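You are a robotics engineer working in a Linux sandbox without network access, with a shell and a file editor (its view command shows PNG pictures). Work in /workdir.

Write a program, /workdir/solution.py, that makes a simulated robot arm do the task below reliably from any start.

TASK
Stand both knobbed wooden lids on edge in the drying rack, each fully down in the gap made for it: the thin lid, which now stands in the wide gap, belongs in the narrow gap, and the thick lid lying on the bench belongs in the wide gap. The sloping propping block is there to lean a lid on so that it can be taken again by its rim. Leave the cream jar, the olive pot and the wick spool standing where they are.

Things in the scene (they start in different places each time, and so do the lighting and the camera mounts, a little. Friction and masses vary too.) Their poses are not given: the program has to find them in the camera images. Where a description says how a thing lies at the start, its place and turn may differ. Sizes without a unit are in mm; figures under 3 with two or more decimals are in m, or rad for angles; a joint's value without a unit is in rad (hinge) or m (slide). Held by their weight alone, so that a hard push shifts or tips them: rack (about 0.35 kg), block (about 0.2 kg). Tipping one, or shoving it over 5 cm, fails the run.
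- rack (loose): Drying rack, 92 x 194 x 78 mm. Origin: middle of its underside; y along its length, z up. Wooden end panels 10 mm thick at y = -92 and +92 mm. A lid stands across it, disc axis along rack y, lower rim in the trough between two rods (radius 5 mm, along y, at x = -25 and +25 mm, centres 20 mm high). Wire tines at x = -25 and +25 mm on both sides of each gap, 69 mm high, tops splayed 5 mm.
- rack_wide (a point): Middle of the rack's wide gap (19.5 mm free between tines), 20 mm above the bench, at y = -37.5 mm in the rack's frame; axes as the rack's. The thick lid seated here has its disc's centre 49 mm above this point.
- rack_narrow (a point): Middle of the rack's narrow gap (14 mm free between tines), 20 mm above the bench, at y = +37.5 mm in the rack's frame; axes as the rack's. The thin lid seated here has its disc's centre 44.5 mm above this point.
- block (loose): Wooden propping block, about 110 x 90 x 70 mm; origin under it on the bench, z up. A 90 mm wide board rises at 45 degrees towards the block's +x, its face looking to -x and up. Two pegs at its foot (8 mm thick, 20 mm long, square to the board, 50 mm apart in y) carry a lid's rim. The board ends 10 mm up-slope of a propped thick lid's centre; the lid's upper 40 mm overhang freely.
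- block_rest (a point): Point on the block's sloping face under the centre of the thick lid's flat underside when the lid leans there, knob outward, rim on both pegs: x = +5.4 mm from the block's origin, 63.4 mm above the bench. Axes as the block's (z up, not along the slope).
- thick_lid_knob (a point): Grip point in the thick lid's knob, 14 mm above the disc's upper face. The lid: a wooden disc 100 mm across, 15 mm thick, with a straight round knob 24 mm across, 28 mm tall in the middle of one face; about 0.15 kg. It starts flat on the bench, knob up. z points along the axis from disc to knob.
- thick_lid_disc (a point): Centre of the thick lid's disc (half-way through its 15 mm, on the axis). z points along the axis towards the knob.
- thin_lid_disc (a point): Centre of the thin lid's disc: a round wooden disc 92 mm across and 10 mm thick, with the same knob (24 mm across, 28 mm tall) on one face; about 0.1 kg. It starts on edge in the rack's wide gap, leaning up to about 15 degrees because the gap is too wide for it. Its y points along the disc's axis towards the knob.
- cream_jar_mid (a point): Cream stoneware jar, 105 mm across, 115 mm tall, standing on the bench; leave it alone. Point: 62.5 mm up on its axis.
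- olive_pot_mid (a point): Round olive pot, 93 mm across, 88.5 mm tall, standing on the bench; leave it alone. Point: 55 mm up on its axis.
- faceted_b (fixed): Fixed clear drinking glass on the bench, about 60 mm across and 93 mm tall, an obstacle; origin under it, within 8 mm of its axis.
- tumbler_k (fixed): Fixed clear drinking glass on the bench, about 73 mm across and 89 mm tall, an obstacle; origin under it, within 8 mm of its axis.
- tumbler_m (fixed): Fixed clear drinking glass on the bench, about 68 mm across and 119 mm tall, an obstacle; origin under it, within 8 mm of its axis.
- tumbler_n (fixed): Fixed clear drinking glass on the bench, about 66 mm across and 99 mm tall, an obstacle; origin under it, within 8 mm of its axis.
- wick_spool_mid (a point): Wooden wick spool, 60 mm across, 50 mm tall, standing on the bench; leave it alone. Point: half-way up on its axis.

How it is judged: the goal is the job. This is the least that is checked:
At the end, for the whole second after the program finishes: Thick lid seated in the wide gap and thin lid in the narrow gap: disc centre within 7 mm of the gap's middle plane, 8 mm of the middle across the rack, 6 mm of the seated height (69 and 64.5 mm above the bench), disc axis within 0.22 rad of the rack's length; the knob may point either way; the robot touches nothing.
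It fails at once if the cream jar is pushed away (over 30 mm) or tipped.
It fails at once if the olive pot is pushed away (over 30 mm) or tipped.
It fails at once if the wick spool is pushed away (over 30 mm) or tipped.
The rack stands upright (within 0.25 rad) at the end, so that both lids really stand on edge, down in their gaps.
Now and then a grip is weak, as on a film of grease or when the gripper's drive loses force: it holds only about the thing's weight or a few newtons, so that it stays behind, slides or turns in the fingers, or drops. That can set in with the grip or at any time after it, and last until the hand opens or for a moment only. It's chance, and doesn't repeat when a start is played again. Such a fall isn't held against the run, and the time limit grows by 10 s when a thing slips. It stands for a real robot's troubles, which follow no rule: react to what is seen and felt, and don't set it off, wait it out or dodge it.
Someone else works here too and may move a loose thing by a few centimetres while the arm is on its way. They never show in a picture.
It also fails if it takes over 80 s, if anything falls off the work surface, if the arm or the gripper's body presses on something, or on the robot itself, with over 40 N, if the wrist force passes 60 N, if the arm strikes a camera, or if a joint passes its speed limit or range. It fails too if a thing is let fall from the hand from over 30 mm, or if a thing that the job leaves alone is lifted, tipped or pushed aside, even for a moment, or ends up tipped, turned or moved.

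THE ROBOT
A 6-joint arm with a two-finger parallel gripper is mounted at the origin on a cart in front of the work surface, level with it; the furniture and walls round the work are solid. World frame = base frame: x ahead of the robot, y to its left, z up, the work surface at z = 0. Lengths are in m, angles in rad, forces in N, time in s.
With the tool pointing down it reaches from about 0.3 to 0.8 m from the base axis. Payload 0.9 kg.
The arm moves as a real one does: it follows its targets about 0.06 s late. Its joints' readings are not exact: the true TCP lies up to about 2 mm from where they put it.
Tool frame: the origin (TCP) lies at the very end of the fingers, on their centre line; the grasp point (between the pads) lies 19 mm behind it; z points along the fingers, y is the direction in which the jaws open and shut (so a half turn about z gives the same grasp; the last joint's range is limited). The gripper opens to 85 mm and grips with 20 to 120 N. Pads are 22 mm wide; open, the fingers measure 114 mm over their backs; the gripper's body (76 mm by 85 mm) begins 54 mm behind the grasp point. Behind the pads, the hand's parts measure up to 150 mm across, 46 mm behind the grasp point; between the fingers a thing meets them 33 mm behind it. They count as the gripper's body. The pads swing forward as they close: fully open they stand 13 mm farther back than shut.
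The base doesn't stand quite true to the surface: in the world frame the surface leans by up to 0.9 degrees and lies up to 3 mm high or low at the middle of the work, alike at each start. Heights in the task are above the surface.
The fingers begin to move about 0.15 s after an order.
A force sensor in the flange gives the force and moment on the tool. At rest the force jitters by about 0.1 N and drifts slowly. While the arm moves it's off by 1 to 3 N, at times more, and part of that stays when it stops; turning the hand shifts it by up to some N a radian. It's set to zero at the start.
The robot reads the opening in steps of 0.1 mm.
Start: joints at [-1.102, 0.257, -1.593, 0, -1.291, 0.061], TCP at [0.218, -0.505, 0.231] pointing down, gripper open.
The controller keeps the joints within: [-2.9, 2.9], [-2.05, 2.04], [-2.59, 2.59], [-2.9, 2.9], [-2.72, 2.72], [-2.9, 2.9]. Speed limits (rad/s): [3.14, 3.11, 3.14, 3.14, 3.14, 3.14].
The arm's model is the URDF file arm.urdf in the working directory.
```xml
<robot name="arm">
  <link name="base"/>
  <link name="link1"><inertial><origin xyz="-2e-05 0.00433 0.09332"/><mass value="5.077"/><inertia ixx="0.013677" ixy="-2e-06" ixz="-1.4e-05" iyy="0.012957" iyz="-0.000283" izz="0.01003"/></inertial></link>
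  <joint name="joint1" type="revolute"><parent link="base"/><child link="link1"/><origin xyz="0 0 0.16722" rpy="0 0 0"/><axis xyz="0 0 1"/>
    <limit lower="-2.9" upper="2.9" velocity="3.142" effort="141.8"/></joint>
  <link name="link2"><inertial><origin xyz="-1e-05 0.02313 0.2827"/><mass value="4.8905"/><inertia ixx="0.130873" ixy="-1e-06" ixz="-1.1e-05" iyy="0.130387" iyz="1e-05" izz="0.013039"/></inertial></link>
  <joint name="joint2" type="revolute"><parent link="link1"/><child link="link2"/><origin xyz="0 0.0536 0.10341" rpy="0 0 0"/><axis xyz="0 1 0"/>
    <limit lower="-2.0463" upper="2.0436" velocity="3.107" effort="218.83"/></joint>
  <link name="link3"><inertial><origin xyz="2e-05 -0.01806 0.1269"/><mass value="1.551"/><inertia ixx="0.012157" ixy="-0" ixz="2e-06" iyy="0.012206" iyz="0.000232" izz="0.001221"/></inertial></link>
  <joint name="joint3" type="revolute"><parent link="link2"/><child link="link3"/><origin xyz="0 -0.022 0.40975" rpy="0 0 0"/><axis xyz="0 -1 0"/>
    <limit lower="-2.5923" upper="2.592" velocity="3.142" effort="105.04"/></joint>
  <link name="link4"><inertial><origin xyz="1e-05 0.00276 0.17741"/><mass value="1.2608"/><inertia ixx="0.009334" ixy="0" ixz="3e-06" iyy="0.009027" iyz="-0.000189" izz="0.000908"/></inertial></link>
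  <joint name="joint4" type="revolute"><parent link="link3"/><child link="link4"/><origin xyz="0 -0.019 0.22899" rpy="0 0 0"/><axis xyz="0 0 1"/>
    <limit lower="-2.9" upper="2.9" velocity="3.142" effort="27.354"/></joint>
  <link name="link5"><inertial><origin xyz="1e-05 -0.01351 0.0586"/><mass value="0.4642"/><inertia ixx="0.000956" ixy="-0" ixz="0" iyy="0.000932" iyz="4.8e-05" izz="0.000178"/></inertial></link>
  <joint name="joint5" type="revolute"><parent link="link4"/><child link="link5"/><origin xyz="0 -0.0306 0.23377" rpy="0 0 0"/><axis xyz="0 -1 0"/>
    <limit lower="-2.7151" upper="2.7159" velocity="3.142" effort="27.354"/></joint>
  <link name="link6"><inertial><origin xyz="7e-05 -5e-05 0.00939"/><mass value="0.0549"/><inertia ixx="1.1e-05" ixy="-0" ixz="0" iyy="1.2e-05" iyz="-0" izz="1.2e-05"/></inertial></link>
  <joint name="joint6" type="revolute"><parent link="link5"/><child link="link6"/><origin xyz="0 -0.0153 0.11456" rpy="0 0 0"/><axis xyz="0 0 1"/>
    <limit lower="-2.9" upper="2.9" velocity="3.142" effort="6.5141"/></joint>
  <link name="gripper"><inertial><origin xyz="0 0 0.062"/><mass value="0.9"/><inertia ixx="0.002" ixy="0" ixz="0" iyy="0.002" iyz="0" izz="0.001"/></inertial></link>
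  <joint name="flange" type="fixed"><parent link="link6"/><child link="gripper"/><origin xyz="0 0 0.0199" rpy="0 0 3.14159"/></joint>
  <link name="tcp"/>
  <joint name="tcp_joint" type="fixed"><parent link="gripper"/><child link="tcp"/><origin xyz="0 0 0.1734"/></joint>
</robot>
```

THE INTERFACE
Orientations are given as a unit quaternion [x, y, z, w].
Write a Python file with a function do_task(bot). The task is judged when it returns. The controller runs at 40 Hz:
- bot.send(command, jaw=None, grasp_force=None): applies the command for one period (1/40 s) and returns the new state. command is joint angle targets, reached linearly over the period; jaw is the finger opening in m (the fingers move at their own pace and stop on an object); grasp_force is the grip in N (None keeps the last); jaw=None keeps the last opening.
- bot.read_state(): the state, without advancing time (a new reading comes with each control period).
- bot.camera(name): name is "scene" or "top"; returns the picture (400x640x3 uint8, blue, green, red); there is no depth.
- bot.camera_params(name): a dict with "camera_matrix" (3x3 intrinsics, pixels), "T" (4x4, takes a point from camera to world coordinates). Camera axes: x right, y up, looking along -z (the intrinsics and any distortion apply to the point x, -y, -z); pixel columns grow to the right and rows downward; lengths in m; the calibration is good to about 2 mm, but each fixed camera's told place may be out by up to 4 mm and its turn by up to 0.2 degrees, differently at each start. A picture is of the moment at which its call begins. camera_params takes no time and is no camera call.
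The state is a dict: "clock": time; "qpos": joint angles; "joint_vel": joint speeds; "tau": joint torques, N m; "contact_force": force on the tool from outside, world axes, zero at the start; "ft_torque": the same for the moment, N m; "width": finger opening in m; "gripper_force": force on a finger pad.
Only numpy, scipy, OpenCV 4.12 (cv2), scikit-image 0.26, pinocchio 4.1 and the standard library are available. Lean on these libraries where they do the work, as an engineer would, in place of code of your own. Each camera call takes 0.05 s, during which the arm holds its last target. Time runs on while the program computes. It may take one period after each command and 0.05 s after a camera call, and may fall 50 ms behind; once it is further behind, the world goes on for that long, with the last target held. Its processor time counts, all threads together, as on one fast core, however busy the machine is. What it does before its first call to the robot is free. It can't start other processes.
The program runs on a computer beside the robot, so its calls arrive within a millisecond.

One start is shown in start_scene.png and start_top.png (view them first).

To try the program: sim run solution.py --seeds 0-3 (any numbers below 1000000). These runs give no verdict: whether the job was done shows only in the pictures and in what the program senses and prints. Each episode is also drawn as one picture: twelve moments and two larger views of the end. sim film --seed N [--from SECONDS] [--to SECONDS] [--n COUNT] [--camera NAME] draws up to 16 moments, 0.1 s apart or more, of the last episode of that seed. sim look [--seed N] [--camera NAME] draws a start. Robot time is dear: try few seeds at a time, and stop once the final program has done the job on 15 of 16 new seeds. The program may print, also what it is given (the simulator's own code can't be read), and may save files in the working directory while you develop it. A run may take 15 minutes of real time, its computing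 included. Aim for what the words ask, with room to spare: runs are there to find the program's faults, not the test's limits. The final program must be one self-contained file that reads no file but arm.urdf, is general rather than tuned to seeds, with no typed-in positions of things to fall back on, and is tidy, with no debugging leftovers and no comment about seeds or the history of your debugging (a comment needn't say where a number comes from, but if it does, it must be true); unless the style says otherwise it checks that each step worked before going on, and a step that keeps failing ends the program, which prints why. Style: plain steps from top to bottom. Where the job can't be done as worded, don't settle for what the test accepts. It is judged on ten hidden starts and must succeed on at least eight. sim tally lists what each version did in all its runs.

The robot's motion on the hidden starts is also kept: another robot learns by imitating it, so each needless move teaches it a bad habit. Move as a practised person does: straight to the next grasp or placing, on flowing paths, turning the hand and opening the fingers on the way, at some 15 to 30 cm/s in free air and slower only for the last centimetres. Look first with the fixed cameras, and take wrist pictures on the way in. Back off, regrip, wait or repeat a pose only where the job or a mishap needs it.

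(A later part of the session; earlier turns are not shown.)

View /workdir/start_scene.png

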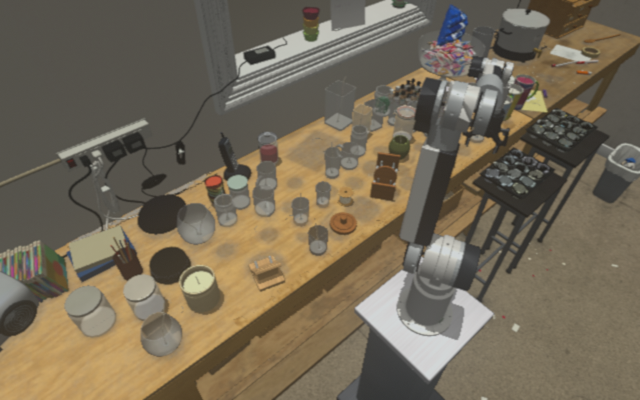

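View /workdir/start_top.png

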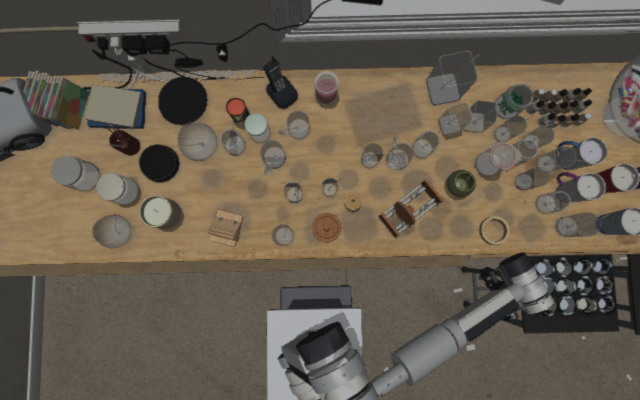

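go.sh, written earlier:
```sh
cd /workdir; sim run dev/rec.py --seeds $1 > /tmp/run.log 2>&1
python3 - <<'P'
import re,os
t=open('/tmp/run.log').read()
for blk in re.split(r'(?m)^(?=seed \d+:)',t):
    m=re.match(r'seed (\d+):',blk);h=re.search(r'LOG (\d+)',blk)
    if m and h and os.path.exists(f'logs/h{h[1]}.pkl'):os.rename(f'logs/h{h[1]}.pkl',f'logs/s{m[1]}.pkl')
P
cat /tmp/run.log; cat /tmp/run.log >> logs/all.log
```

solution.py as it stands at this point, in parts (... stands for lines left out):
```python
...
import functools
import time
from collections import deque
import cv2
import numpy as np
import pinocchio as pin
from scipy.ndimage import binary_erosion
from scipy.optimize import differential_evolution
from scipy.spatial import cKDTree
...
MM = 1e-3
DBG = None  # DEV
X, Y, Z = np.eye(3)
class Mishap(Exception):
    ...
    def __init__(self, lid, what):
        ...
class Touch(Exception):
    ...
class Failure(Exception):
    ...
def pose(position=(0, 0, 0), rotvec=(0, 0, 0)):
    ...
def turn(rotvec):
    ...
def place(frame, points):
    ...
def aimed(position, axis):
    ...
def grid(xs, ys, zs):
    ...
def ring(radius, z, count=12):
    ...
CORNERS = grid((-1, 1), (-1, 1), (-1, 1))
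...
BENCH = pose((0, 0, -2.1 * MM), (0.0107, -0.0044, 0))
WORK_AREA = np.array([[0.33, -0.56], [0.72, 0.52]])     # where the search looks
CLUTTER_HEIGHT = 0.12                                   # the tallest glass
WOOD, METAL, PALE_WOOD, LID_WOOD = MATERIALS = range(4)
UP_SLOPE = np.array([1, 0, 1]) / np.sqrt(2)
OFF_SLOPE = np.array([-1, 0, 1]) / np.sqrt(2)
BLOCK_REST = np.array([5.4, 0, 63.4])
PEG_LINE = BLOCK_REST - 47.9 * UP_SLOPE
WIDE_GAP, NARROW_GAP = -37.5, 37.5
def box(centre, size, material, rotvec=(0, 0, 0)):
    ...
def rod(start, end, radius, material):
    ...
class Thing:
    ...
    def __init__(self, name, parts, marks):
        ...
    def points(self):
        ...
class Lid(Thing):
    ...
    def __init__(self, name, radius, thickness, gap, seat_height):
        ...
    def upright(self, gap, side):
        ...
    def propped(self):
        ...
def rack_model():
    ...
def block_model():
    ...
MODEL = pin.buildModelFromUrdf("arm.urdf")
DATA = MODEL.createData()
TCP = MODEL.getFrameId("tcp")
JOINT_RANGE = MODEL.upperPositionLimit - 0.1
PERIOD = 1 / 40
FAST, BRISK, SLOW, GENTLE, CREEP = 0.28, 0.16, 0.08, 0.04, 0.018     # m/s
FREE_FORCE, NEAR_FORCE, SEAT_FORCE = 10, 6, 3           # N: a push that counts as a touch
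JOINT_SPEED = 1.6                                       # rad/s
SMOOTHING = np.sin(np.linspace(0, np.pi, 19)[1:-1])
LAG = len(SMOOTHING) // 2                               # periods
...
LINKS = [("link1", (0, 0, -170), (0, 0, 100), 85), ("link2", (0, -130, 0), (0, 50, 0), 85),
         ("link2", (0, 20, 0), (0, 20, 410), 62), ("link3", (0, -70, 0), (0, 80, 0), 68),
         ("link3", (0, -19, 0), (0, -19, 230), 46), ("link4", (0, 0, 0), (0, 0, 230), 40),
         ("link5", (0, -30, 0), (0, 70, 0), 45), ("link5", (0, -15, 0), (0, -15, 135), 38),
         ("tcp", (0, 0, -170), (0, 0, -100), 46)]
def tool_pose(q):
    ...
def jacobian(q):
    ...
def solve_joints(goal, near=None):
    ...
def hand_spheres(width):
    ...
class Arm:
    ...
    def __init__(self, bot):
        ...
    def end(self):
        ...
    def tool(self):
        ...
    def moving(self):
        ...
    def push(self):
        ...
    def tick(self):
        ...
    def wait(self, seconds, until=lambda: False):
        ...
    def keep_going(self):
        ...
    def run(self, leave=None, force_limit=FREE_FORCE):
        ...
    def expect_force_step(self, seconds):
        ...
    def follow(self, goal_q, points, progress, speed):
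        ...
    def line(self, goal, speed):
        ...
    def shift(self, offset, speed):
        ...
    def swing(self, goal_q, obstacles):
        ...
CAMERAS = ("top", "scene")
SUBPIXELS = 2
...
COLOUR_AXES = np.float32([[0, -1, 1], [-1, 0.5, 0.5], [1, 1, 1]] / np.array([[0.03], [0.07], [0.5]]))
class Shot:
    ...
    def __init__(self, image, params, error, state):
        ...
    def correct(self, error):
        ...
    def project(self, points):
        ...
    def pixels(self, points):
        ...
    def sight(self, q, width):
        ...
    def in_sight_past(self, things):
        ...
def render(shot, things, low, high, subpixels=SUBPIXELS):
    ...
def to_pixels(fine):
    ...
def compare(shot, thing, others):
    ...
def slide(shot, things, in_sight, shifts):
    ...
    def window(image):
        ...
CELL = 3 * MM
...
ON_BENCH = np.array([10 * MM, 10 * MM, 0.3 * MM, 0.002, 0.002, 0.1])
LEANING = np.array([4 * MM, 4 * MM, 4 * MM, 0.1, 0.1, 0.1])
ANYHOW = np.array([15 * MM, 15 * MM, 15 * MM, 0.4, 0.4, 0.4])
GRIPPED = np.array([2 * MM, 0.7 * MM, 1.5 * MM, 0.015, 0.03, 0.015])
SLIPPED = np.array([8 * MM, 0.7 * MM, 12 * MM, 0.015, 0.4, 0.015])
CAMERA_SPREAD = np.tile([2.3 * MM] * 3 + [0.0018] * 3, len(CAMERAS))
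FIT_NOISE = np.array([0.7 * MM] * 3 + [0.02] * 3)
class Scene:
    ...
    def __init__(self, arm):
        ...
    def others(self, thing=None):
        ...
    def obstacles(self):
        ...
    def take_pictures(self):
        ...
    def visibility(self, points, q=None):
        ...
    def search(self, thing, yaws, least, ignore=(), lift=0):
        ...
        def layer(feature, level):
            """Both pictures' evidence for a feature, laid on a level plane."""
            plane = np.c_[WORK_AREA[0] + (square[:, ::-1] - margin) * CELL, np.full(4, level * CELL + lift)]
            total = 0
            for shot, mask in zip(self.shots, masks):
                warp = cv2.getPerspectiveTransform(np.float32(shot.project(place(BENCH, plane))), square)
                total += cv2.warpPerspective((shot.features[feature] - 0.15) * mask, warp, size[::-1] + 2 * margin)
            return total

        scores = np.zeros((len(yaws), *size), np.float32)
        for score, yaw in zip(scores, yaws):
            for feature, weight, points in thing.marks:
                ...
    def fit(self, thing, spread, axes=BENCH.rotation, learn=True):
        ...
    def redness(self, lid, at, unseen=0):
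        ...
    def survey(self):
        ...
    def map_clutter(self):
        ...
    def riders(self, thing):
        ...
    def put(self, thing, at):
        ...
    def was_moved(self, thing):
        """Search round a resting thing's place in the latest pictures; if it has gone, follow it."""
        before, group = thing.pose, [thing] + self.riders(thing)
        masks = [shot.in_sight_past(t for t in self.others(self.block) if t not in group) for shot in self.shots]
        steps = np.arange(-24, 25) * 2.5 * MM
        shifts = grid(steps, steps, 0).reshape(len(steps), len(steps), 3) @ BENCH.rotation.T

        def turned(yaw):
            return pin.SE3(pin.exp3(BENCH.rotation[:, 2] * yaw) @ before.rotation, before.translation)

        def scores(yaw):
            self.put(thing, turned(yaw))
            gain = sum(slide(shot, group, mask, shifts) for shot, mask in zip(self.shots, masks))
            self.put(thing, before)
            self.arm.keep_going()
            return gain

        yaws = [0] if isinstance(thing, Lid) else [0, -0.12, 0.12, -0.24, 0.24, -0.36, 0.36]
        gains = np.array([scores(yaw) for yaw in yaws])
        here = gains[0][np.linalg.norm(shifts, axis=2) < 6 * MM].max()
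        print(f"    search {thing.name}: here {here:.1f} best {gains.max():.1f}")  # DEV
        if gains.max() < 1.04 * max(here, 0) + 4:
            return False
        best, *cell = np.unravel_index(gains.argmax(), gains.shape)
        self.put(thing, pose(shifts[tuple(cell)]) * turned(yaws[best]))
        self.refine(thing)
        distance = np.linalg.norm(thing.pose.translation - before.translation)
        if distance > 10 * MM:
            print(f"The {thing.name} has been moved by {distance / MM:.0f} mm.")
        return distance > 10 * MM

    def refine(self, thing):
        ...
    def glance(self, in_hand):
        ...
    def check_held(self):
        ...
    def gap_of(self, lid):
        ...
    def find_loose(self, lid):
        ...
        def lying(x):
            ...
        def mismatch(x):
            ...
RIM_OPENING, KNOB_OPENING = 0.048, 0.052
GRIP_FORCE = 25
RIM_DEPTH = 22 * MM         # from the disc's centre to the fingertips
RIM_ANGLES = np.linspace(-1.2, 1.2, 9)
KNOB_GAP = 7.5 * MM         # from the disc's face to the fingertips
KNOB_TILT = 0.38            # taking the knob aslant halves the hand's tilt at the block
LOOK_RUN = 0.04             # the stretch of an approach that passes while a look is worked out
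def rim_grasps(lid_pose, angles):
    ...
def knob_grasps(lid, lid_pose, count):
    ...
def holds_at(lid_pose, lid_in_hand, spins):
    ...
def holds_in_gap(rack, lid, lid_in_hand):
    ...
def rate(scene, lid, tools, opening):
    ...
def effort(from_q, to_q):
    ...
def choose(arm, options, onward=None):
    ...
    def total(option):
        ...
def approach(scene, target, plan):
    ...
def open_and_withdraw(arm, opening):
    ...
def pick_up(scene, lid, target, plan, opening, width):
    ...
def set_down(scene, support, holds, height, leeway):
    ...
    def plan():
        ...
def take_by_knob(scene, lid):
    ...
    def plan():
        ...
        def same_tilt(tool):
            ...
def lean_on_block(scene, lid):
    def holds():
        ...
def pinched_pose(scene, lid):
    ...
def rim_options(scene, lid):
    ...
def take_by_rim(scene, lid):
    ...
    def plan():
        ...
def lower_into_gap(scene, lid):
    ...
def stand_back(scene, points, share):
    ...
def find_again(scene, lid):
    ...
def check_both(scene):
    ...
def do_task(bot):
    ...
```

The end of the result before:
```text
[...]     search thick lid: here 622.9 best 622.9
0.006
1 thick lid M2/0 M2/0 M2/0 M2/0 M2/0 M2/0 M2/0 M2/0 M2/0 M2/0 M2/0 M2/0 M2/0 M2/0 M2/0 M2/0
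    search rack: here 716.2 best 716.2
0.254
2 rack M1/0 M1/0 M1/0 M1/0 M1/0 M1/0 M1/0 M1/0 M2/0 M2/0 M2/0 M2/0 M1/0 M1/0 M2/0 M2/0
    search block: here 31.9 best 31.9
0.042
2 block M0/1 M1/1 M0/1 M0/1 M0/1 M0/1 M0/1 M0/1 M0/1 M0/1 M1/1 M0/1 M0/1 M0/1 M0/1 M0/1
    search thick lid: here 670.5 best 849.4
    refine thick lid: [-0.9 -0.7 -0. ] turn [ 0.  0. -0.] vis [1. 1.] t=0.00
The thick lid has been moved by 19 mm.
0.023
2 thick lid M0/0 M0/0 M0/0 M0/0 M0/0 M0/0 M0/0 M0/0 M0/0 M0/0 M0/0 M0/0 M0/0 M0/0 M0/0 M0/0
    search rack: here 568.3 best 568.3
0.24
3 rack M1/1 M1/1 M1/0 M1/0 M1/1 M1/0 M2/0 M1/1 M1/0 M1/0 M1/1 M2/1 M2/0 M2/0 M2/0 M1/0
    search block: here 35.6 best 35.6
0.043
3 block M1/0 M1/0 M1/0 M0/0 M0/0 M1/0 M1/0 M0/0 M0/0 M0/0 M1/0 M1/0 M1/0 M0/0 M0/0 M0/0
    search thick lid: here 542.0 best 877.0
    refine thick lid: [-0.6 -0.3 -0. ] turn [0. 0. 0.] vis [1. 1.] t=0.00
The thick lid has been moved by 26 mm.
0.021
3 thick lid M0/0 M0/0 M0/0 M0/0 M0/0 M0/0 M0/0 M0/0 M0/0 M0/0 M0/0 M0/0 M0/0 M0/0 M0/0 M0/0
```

```bash
cd /workdir; python3 - <<'E'
s=open('solution.py').read()
def rep(a,b):
    global s
    assert a in s,a
    s=s.replace(a,b)
rep('''        yaws = [0] if isinstance(thing, Lid) else [0, -0.12, 0.12, -0.24, 0.24, -0.36, 0.36]
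        gains = np.array([scores(yaw) for yaw in yaws])
        here = gains[0][np.linalg.norm(shifts, axis=2) < 6 * MM].max()
        print(f"    search {thing.name}: here {here:.1f} best {gains.max():.1f}")  # DEV
        if gains.max() < 1.04 * max(here, 0) + 4:
            return False
''','''        unturned = scores(0)
        here = unturned[np.linalg.norm(shifts, axis=2) < 6 * MM].max()
        print(f"    search {thing.name}: here {here:.1f} best {unturned.max():.1f}")  # DEV
        if unturned.max() < 1.03 * max(here, 0) + 4:
            return False
        yaws = [0] if isinstance(thing, Lid) else [0, -0.12, 0.12, -0.24, 0.24, -0.36, 0.36]
        gains = np.array([unturned] + [scores(yaw) for yaw in yaws[1:]])
''')
open('solution.py','w').write(s)
E
OMP_NUM_THREADS=1 python3 -m cProfile -s tottime dev/t7.py 0 2 3 | grep -v "search \|refine" | head -45
```

```text
0.054
0 rack M2/0 M1/0 M2/0 M1/0 M1/0 M1/0 M2/0 M1/0 M2/0 M2/0 M2/0 M2/0 M2/0 M2/0 M2/0 M2/0
0.009
0 block M0/1 M0/0 M0/0 M0/0 M0/0 M0/0 M0/0 M0/0 M0/0 M0/1 M0/0 M0/0 M0/0 M0/1 M0/0 M0/0
0.008
0 thick lid M0/0 M0/0 M0/0 M1/0 M0/0 M1/0 M0/0 M1/0 M1/0 M0/0 M0/0 M0/0 M0/0 M0/0 M0/0 M0/0
0.032
2 rack M1/0 M1/0 M1/0 M1/0 M1/0 M1/0 M1/0 M1/0 M1/0 M1/0 M1/0 M1/0 M1/0 M1/0 M1/0 M1/0
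0.009
2 block M0/1 M0/1 M1/1 M1/1 M1/1 M0/1 M0/1 M0/1 M0/1 M1/1 M1/1 M1/1 M0/1 M1/1 M0/1 M1/1
The thick lid has been moved by 19 mm.
0.027
2 thick lid M0/0 M0/0 M0/0 M0/0 M0/0 M0/0 M0/0 M0/0 M0/0 M0/0 M0/0 M0/0 M0/0 M0/0 M0/0 M0/0
0.033
3 rack M2/1 M2/0 M1/0 M1/0 M1/0 M2/0 M1/0 M1/1 M1/0 M1/1 M2/0 M2/0 M2/0 M2/0 M1/0 M1/1
0.008
3 block M0/0 M1/0 M0/0 M1/0 M0/0 M0/0 M0/0 M0/0 M0/0 M0/0 M1/0 M0/0 M1/0 M1/0 M1/0 M0/0
The thick lid has been moved by 26 mm.
0.025
3 thick lid M0/0 M0/0 M0/0 M0/0 M0/0 M0/0 M0/0 M0/0 M0/0 M0/0 M0/0 M0/0 M0/0 M0/0 M0/0 M0/0
         2585512 function calls (2566295 primitive calls) in 30.156 seconds

   Ordered by: internal time

   ncalls  tottime  percall  cumtime  percall filename:lineno(function)
     6984   10.175    0.001   10.175    0.001 {matchTemplate}
     3046    6.459    0.002    9.915    0.003 solution.py:434(render)
     1300    1.964    0.002    9.212    0.007 solution.py:480(compare)
    60106    1.910    0.000    1.910    0.000 solution.py:401(project)
   248483    1.857    0.000    1.857    0.000 {method 'reduce' of 'numpy.ufunc' objects}
    57145    0.639    0.000    0.639    0.000 solution.py:55(place)
     1746    0.621    0.000   17.290    0.010 solution.py:527(slide)
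    11590    0.421    0.000    0.421    0.000 {GaussianBlur}
     8246    0.402    0.000    0.469    0.000 _shape_base_impl.py:676(dstack)
     2199    0.282    0.000   17.735    0.008 {built-in method builtins.sum}
   154744    0.212    0.000    0.212    0.000 solution.py:453(<genexpr>)
    93/89    0.205    0.002    0.211    0.002 {built-in method _imp.create_dynamic}
     5238    0.196    0.000    0.196    0.000 {getRectSubPix}
      302    0.170    0.001    9.666    0.032 solution.py:621(fit)
       24    0.151    0.006    0.335    0.014 solution.py:375(__init__)
     1746    0.141    0.000    0.273    0.000 _arraysetops_impl.py:908(_in1d)
     1300    0.134    0.000    0.185    0.000 _function_base_impl.py:994(gradient)
     1236    0.133    0.000    0.133    0.000 {convexHull}
        3    0.125    0.042    0.125    0.042 {built-in method _pickle.load}
    96375    0.106    0.000    0.106    0.000 {method 'astype' of 'numpy.ndarray' objects}
```

```bash
cd /workdir; python3 - <<'E'
s=open('solution.py').read()
a='''            self.put(thing, turned(yaw))
            gain = sum(slide(shot, group, mask, shifts) for shot, mask in zip(self.shots, masks))
            self.put(thing, before)
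            self.arm.keep_going()
            return gain
'''
b='''            gain = 0
            for shot, mask in zip(self.shots, masks):
                self.put(thing, turned(yaw))
                gain += slide(shot, group, mask, shifts)
                self.put(thing, before)
                self.arm.keep_going()
            return gain
'''
assert a in s
open('solution.py','w').write(s.replace(a,b))
E
cat > dev/f.sh <<'E'
awk '/search/{ for(i=1;i<=NF;i++){if($i=="here")h=$(i+1); if($i=="best")b=$(i+1)}; if(b-h<1.5) next} /held vis|drawn/{next} {print}' /tmp/run.log | cut -c1-260
E
time sh dev/go.sh 4-7 >/dev/null; sh dev/f.sh
```

```text
seed 4: ran (27.0 s, 0.5 s of it while the program computed)
  peaks (forces smoothed over 0.04 s; joint_speed as a share of its limit): {'wrist_N': 12.25, 'joint_speed': 0.5}
  printed:
        chose q [ 0.65  0.42 -1.72  0.01 -1.01  0.14] spare 88 room 16 tilt 0
        refine rack: [ 0.1 -0.2 -0. ] turn [-0.  -0.  -0.2] vis [0.67 0.98] t=3.99
        grip: width 9.4 force 29.7 push [-0.4  0.6  3.2] t=5.29
        chose q [ 0.52  0.42 -1.72  0.01 -1.01  0.01] spare 88 room 24 tilt 0
        held: shift [-0.4 -0.   0.8] turn 0.8
        held tight: shift [-0.2 -0.   0.3] cam [-0.  -0.1 -0.  -0.1 -0.2  0.1  0.2  0.1  0.3 -0.1 -0.1 -0.1]
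        refine rack: [0.1 0.1 0. ] turn [ 0.  -0.   0.2] vis [0.55 1.  ] t=6.57
        set down: short -0.4 push [-2.8 -0.6 13.2] t=8.04
    The thin lid is down in its gap at 8.4 s.
        chose q [-0.25  0.52 -1.83 -0.09 -1.17 -0.2 ] spare 80 room 20 tilt 22
        refine thick lid: [ 0.3 -0.8  0. ] turn [ 0. -0. -0.] vis [0.69 1.  ] t=10.67
        grip: width 23.1 force 25.7 push [0.9 1.4 8.1] t=11.92
        chose q [-0.33  0.81 -1.28 -0.33 -1.52 -2.52] spare 33 room 15 tilt 32
        held: shift [ 5.2 -0.1  0.3] turn 1.7
        held tight: shift [ 3.3 -0.   0.6] cam [ 0.8 -0.1  0.8 -0.3 -0.3  1.3 -0.1  0.2  0.3 -0.2 -0.4 -0.1]
        set down: short 0.3 push [1.3 1.8 9.2] t=15.79
        chose q [-1.02  0.58 -1.78  1.09 -1.16 -0.18] spare 117 room 10 tilt 54
        refine thick lid: [-1.5  1.   1.9] turn [-0.3 -0.2  0.3] vis [1. 1.] t=18.32
        grip: width 14.5 force 30.0 push [-0.8  0.3  2.3] t=19.59
        chose q [ 0.65  0.41 -1.71  0.01 -1.02  0.14] spare 91 room 24 tilt 0
        held: shift [ 0.2 -0.2  2.6] turn 0.1
        held tight: shift [ 0.2 -0.2  1.3] cam [-0.   0.1  0.2 -0.2 -0.1 -0.   0.2 -0.4  0.1  0.2  0.  -0. ]
        refine rack: [ 0.2 -0.8 -0. ] turn [-0.  0. -0.] vis [0.75 1.  ] t=23.02
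        set down: short 1.9 push [-3.1 -1.6 13.9] t=24.34
    The thick lid is down in its gap at 24.7 s.
        check thin lid: [-1.4 39.4 60.7] axis [-0.01  1.   -0.07] red 0.9076881408691406
        check thick lid: [ -2.2 -37.   67.8] axis [-0.01 -1.   -0.  ] red 0.9603322744369507
    Both lids stand in their gaps.
    LOG 75950414
seed 5: ran (24.52 s, 0.47 s of it while the program computed)
  peaks (forces smoothed over 0.04 s; joint_speed as a share of its limit): {'wrist_N': 7.98, 'joint_speed': 0.5}
  printed:
        chose q [-0.75  0.5  -1.62  0.01 -1.02  0.6 ] spare 73 room 16 tilt 0
        refine rack: [-0.9  0.2 -0. ] turn [ 0. -0.  0.] vis [0.62 0.48] t=1.69
        grip: width 9.4 force 29.6 push [-0.5  0.9  1.6] t=2.94
        chose q [-0.65  0.58 -1.49  0.01 -1.06  0.69] spare 64 room 24 tilt 0
        refine rack: [-0.2  0.1  0. ] turn [ 0.  -0.   0.1] vis [0.39 0.41] t=4.12
        set down: short -0.1 push [-0.5  1.2  6.6] t=5.67
    The thin lid is down in its gap at 6.0 s.
        chose q [-0.23  0.56 -1.74  0.13 -1.21  0.22] spare 24 room 20 tilt 22
        refine thick lid: [-0.2 -0.1  0. ] turn [ 0. -0. -0.] vis [0.22 1.  ] t=7.82
        grip: width 22.9 force 25.6 push [1.3 0.1 7.7] t=9.09
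        chose q [ 0.16  0.74 -1.35  0.61 -1.4   2.6 ] spare 28 room 15 tilt 38
        held: shift [ 0.  -0.1  2.7] turn 0.4
        held tight: shift [ 0.2 -0.1  0.8] cam [ 0.   0.4  1.1  0.2 -0.  -0.2  0.3 -0.7 -0.5  0.3 -0.1 -0. ]
        set down: short 3.4 push [ 0.6 -2.5 10.2] t=12.97
        chose q [ 0.87  0.6  -1.79 -0.93 -1.14  0.44] spare inf room 14 tilt 47
        refine thick lid: [ 0.2 -0.6 -0.8] turn [ 0.9  1.4 -0.2] vis [1.   0.27] t=15.37
        grip: width 14.5 force 30.8 push [-0.2  0.4 -0.8] t=16.67
        chose q [-0.75  0.49 -1.62  0.01 -1.03  0.59] spare 76 room 24 tilt 0
        refine rack: [1.1 0.5 0. ] turn [ 0.  -0.  -0.3] vis [0.41 0.49] t=20.22
        set down: short -1.1 push [-0.9 -2.3  6.4] t=21.77
    The thick lid is down in its gap at 22.1 s.
        check thin lid: [-1.  37.9 66.7] axis [-0.01  1.    0.  ] red 0.915649950504303
        check thick lid: [  2.4 -35.7  68.5] axis [ 0.05 -1.   -0.02] red 0.9664084315299988
    Both lids stand in their gaps.
    LOG 72535985
seed 6: ran (24.59 s, 0.42 s of it while the program computed)
  peaks (forces smoothed over 0.04 s; joint_speed as a share of its limit): {'wrist_N': 10.24, 'joint_speed': 0.49}
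  printed:
        chose q [-0.74  0.57 -1.5   0.01 -1.06  0.05] spare 87 room 16 tilt 1
        refine rack: [ 0.2 -0.  -0. ] turn [-0.  -0.   0.2] vis [0.57 0.52] t=1.73
        grip: width 9.4 force 29.9 push [-0.3  0.3  2.2] t=3.05
        chose q [-0.62  0.58 -1.49  0.01 -1.07  0.17] spare 84 room 24 tilt 1
        refine rack: [-0.1 -0.1 -0. ] turn [-0.   0.  -0.2] vis [0.54 0.48] t=4.20
        set down: short 0.3 push [-2.3  2.2  9. ] t=5.75
    The thin lid is down in its gap at 6.1 s.
        chose q [-0.36  0.7  -1.51  0.07 -1.31  0.13] spare 63 room 20 tilt 22
        refine thick lid: [-0.6  1.8  0.1] turn [-0.  0.  0.] vis [0.15 1.  ] t=7.58
        grip: width 22.9 force 25.6 push [ 1.1 -0.8  6.9] t=8.78
        chose q [ 0.4   0.77 -1.23  0.21 -1.5  -2.45] spare 73 room 20 tilt 23
        held: shift [-2.3 -0.2 -1.4] turn 1.1
        held tight: shift [-0.8 -0.2 -0.3] cam [-0.1  1.   0.3  0.8  0.1  0.1 -0.2  0.7 -0.3  0.4  0.1  0.5]
        set down: short 2.9 push [ 1.6 -0.6 10.1] t=12.85
        chose q [ 0.94  0.74 -1.63 -0.88 -1.36  0.33] spare 43 room 10 tilt 54
        refine thick lid: [1.2 1.1 0.4] turn [ 1.   0.  -0.9] vis [1.   0.77] t=15.57
        grip: width 14.5 force 31.2 push [-0.6  0.7 -0.6] t=16.88
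        chose q [-0.74  0.57 -1.5   0.01 -1.07  0.05] spare 89 room 24 tilt 1
        refine rack: [-0.1  0.2  0. ] turn [-0.  -0.   0.2] vis [0.52 0.52] t=20.50
        set down: short 2.2 push [-1.6  2.2 12. ] t=21.95
    The thick lid is down in its gap at 22.3 s.
        check thin lid: [-0.8 40.5 63.8] axis [ 0.02  1.   -0.05] red 0.6153430938720703
        check thick lid: [ -0.1 -37.5  71.2] axis [ 0. -1.  0.] red 0
    Both lids stand in their gaps.
    LOG 66109025
seed 7: ran (27.62 s, 0.53 s of it while the program computed)
  peaks (forces smoothed over 0.04 s; joint_speed as a share of its limit): {'wrist_N': 13.09, 'joint_speed': 0.5}
  printed:
        chose q [ 0.75  0.49 -1.62 -0.   -1.04 -0.66] spare 59 room 16 tilt 0
        refine rack: [ 0.1 -0.  -0. ] turn [ 0.  -0.  -0.1] vis [0.71 0.88] t=4.22
        grip: width 9.4 force 29.5 push [ 0.3 -0.1  1.5] t=5.52
        chose q [ 0.66  0.6  -1.45 -0.   -1.1  -0.75] spare 80 room 24 tilt 0
        held: shift [-0.3 -0.  -0. ] turn 0.6
        held tight: shift [-0.2 -0.   0.1] cam [ 0.4  0.2  0.3  0.  -0.1 -0.2  0.  -0.1 -0.2  0.2 -0.3  0.1]
        refine rack: [ 0.5 -0.2  0. ] turn [-0. -0.  0.] vis [0.96 1.  ] t=6.79
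        set down: short 5.0 push [-2.3 -0.7 16. ] t=7.99
    The thin lid is down in its gap at 8.3 s.
        chose q [-0.29  0.62 -1.66 -0.1  -1.23 -0.24] spare 73 room 20 tilt 22
        refine thick lid: [-0.4 -0.  -0. ] turn [ 0. -0.  0.] vis [0.62 1.  ] t=11.09
        grip: width 22.9 force 25.6 push [0.8 1.5 7.9] t=12.37
        chose q [-0.36  0.68 -1.6  -0.62 -1.31 -2.32] spare 95 room 14 tilt 40
        held: shift [2.4 0.  0.9] turn 2.0
        held tight: shift [ 1.4 -0.   0.3] cam [ 0.1 -0.2  0.4 -0.2 -0.2  0.5  0.1 -0.2 -0.  -0.3 -0.1  0.2]
        set down: short 1.5 push [1.2 0.2 4.9] t=16.04
        chose q [-1.16  0.55 -1.74  0.91 -1.2  -0.36] spare 76 room 14 tilt 48
        refine thick lid: [ 0.  -0.2 -1. ] turn [-0.1  0.3  0.1] vis [1. 1.] t=18.34
        grip: width 14.6 force 29.3 push [-0.9 -0.1  1.6] t=19.62
        chose q [ 0.75  0.48 -1.61 -0.   -1.05 -0.66] spare 61 room 24 tilt 0
        held: shift [ 1.3 -0.1 -0.4] turn 0.4
        held tight: shift [ 0.8 -0.  -0.2] cam [ 0.2  0.  -0.1 -0.2  0.1 -0.1 -0.  -0.3 -0.2 -0.1 -0.1 -0. ]
        refine rack: [-0.1 -0.1 -0. ] turn [ 0. -0. -0.] vis [0.83 0.94] t=23.49
        set down: short -0.5 push [-0.6 -2.3  8.4] t=24.94
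    The thick lid is down in its gap at 25.3 s.
        check thin lid: [ 2.4 37.5 69. ] axis [-0.04  1.   -0.01] red 0.8054989576339722
        check thick lid: [  0.4 -38.1  69.6] axis [-0.   -1.   -0.01] red 0.9260676503181458
    Both lids stand in their gaps.
    LOG 65370336
4 run

real	2m5.984s
user	0m0.089s
sys	0m0.014s
```

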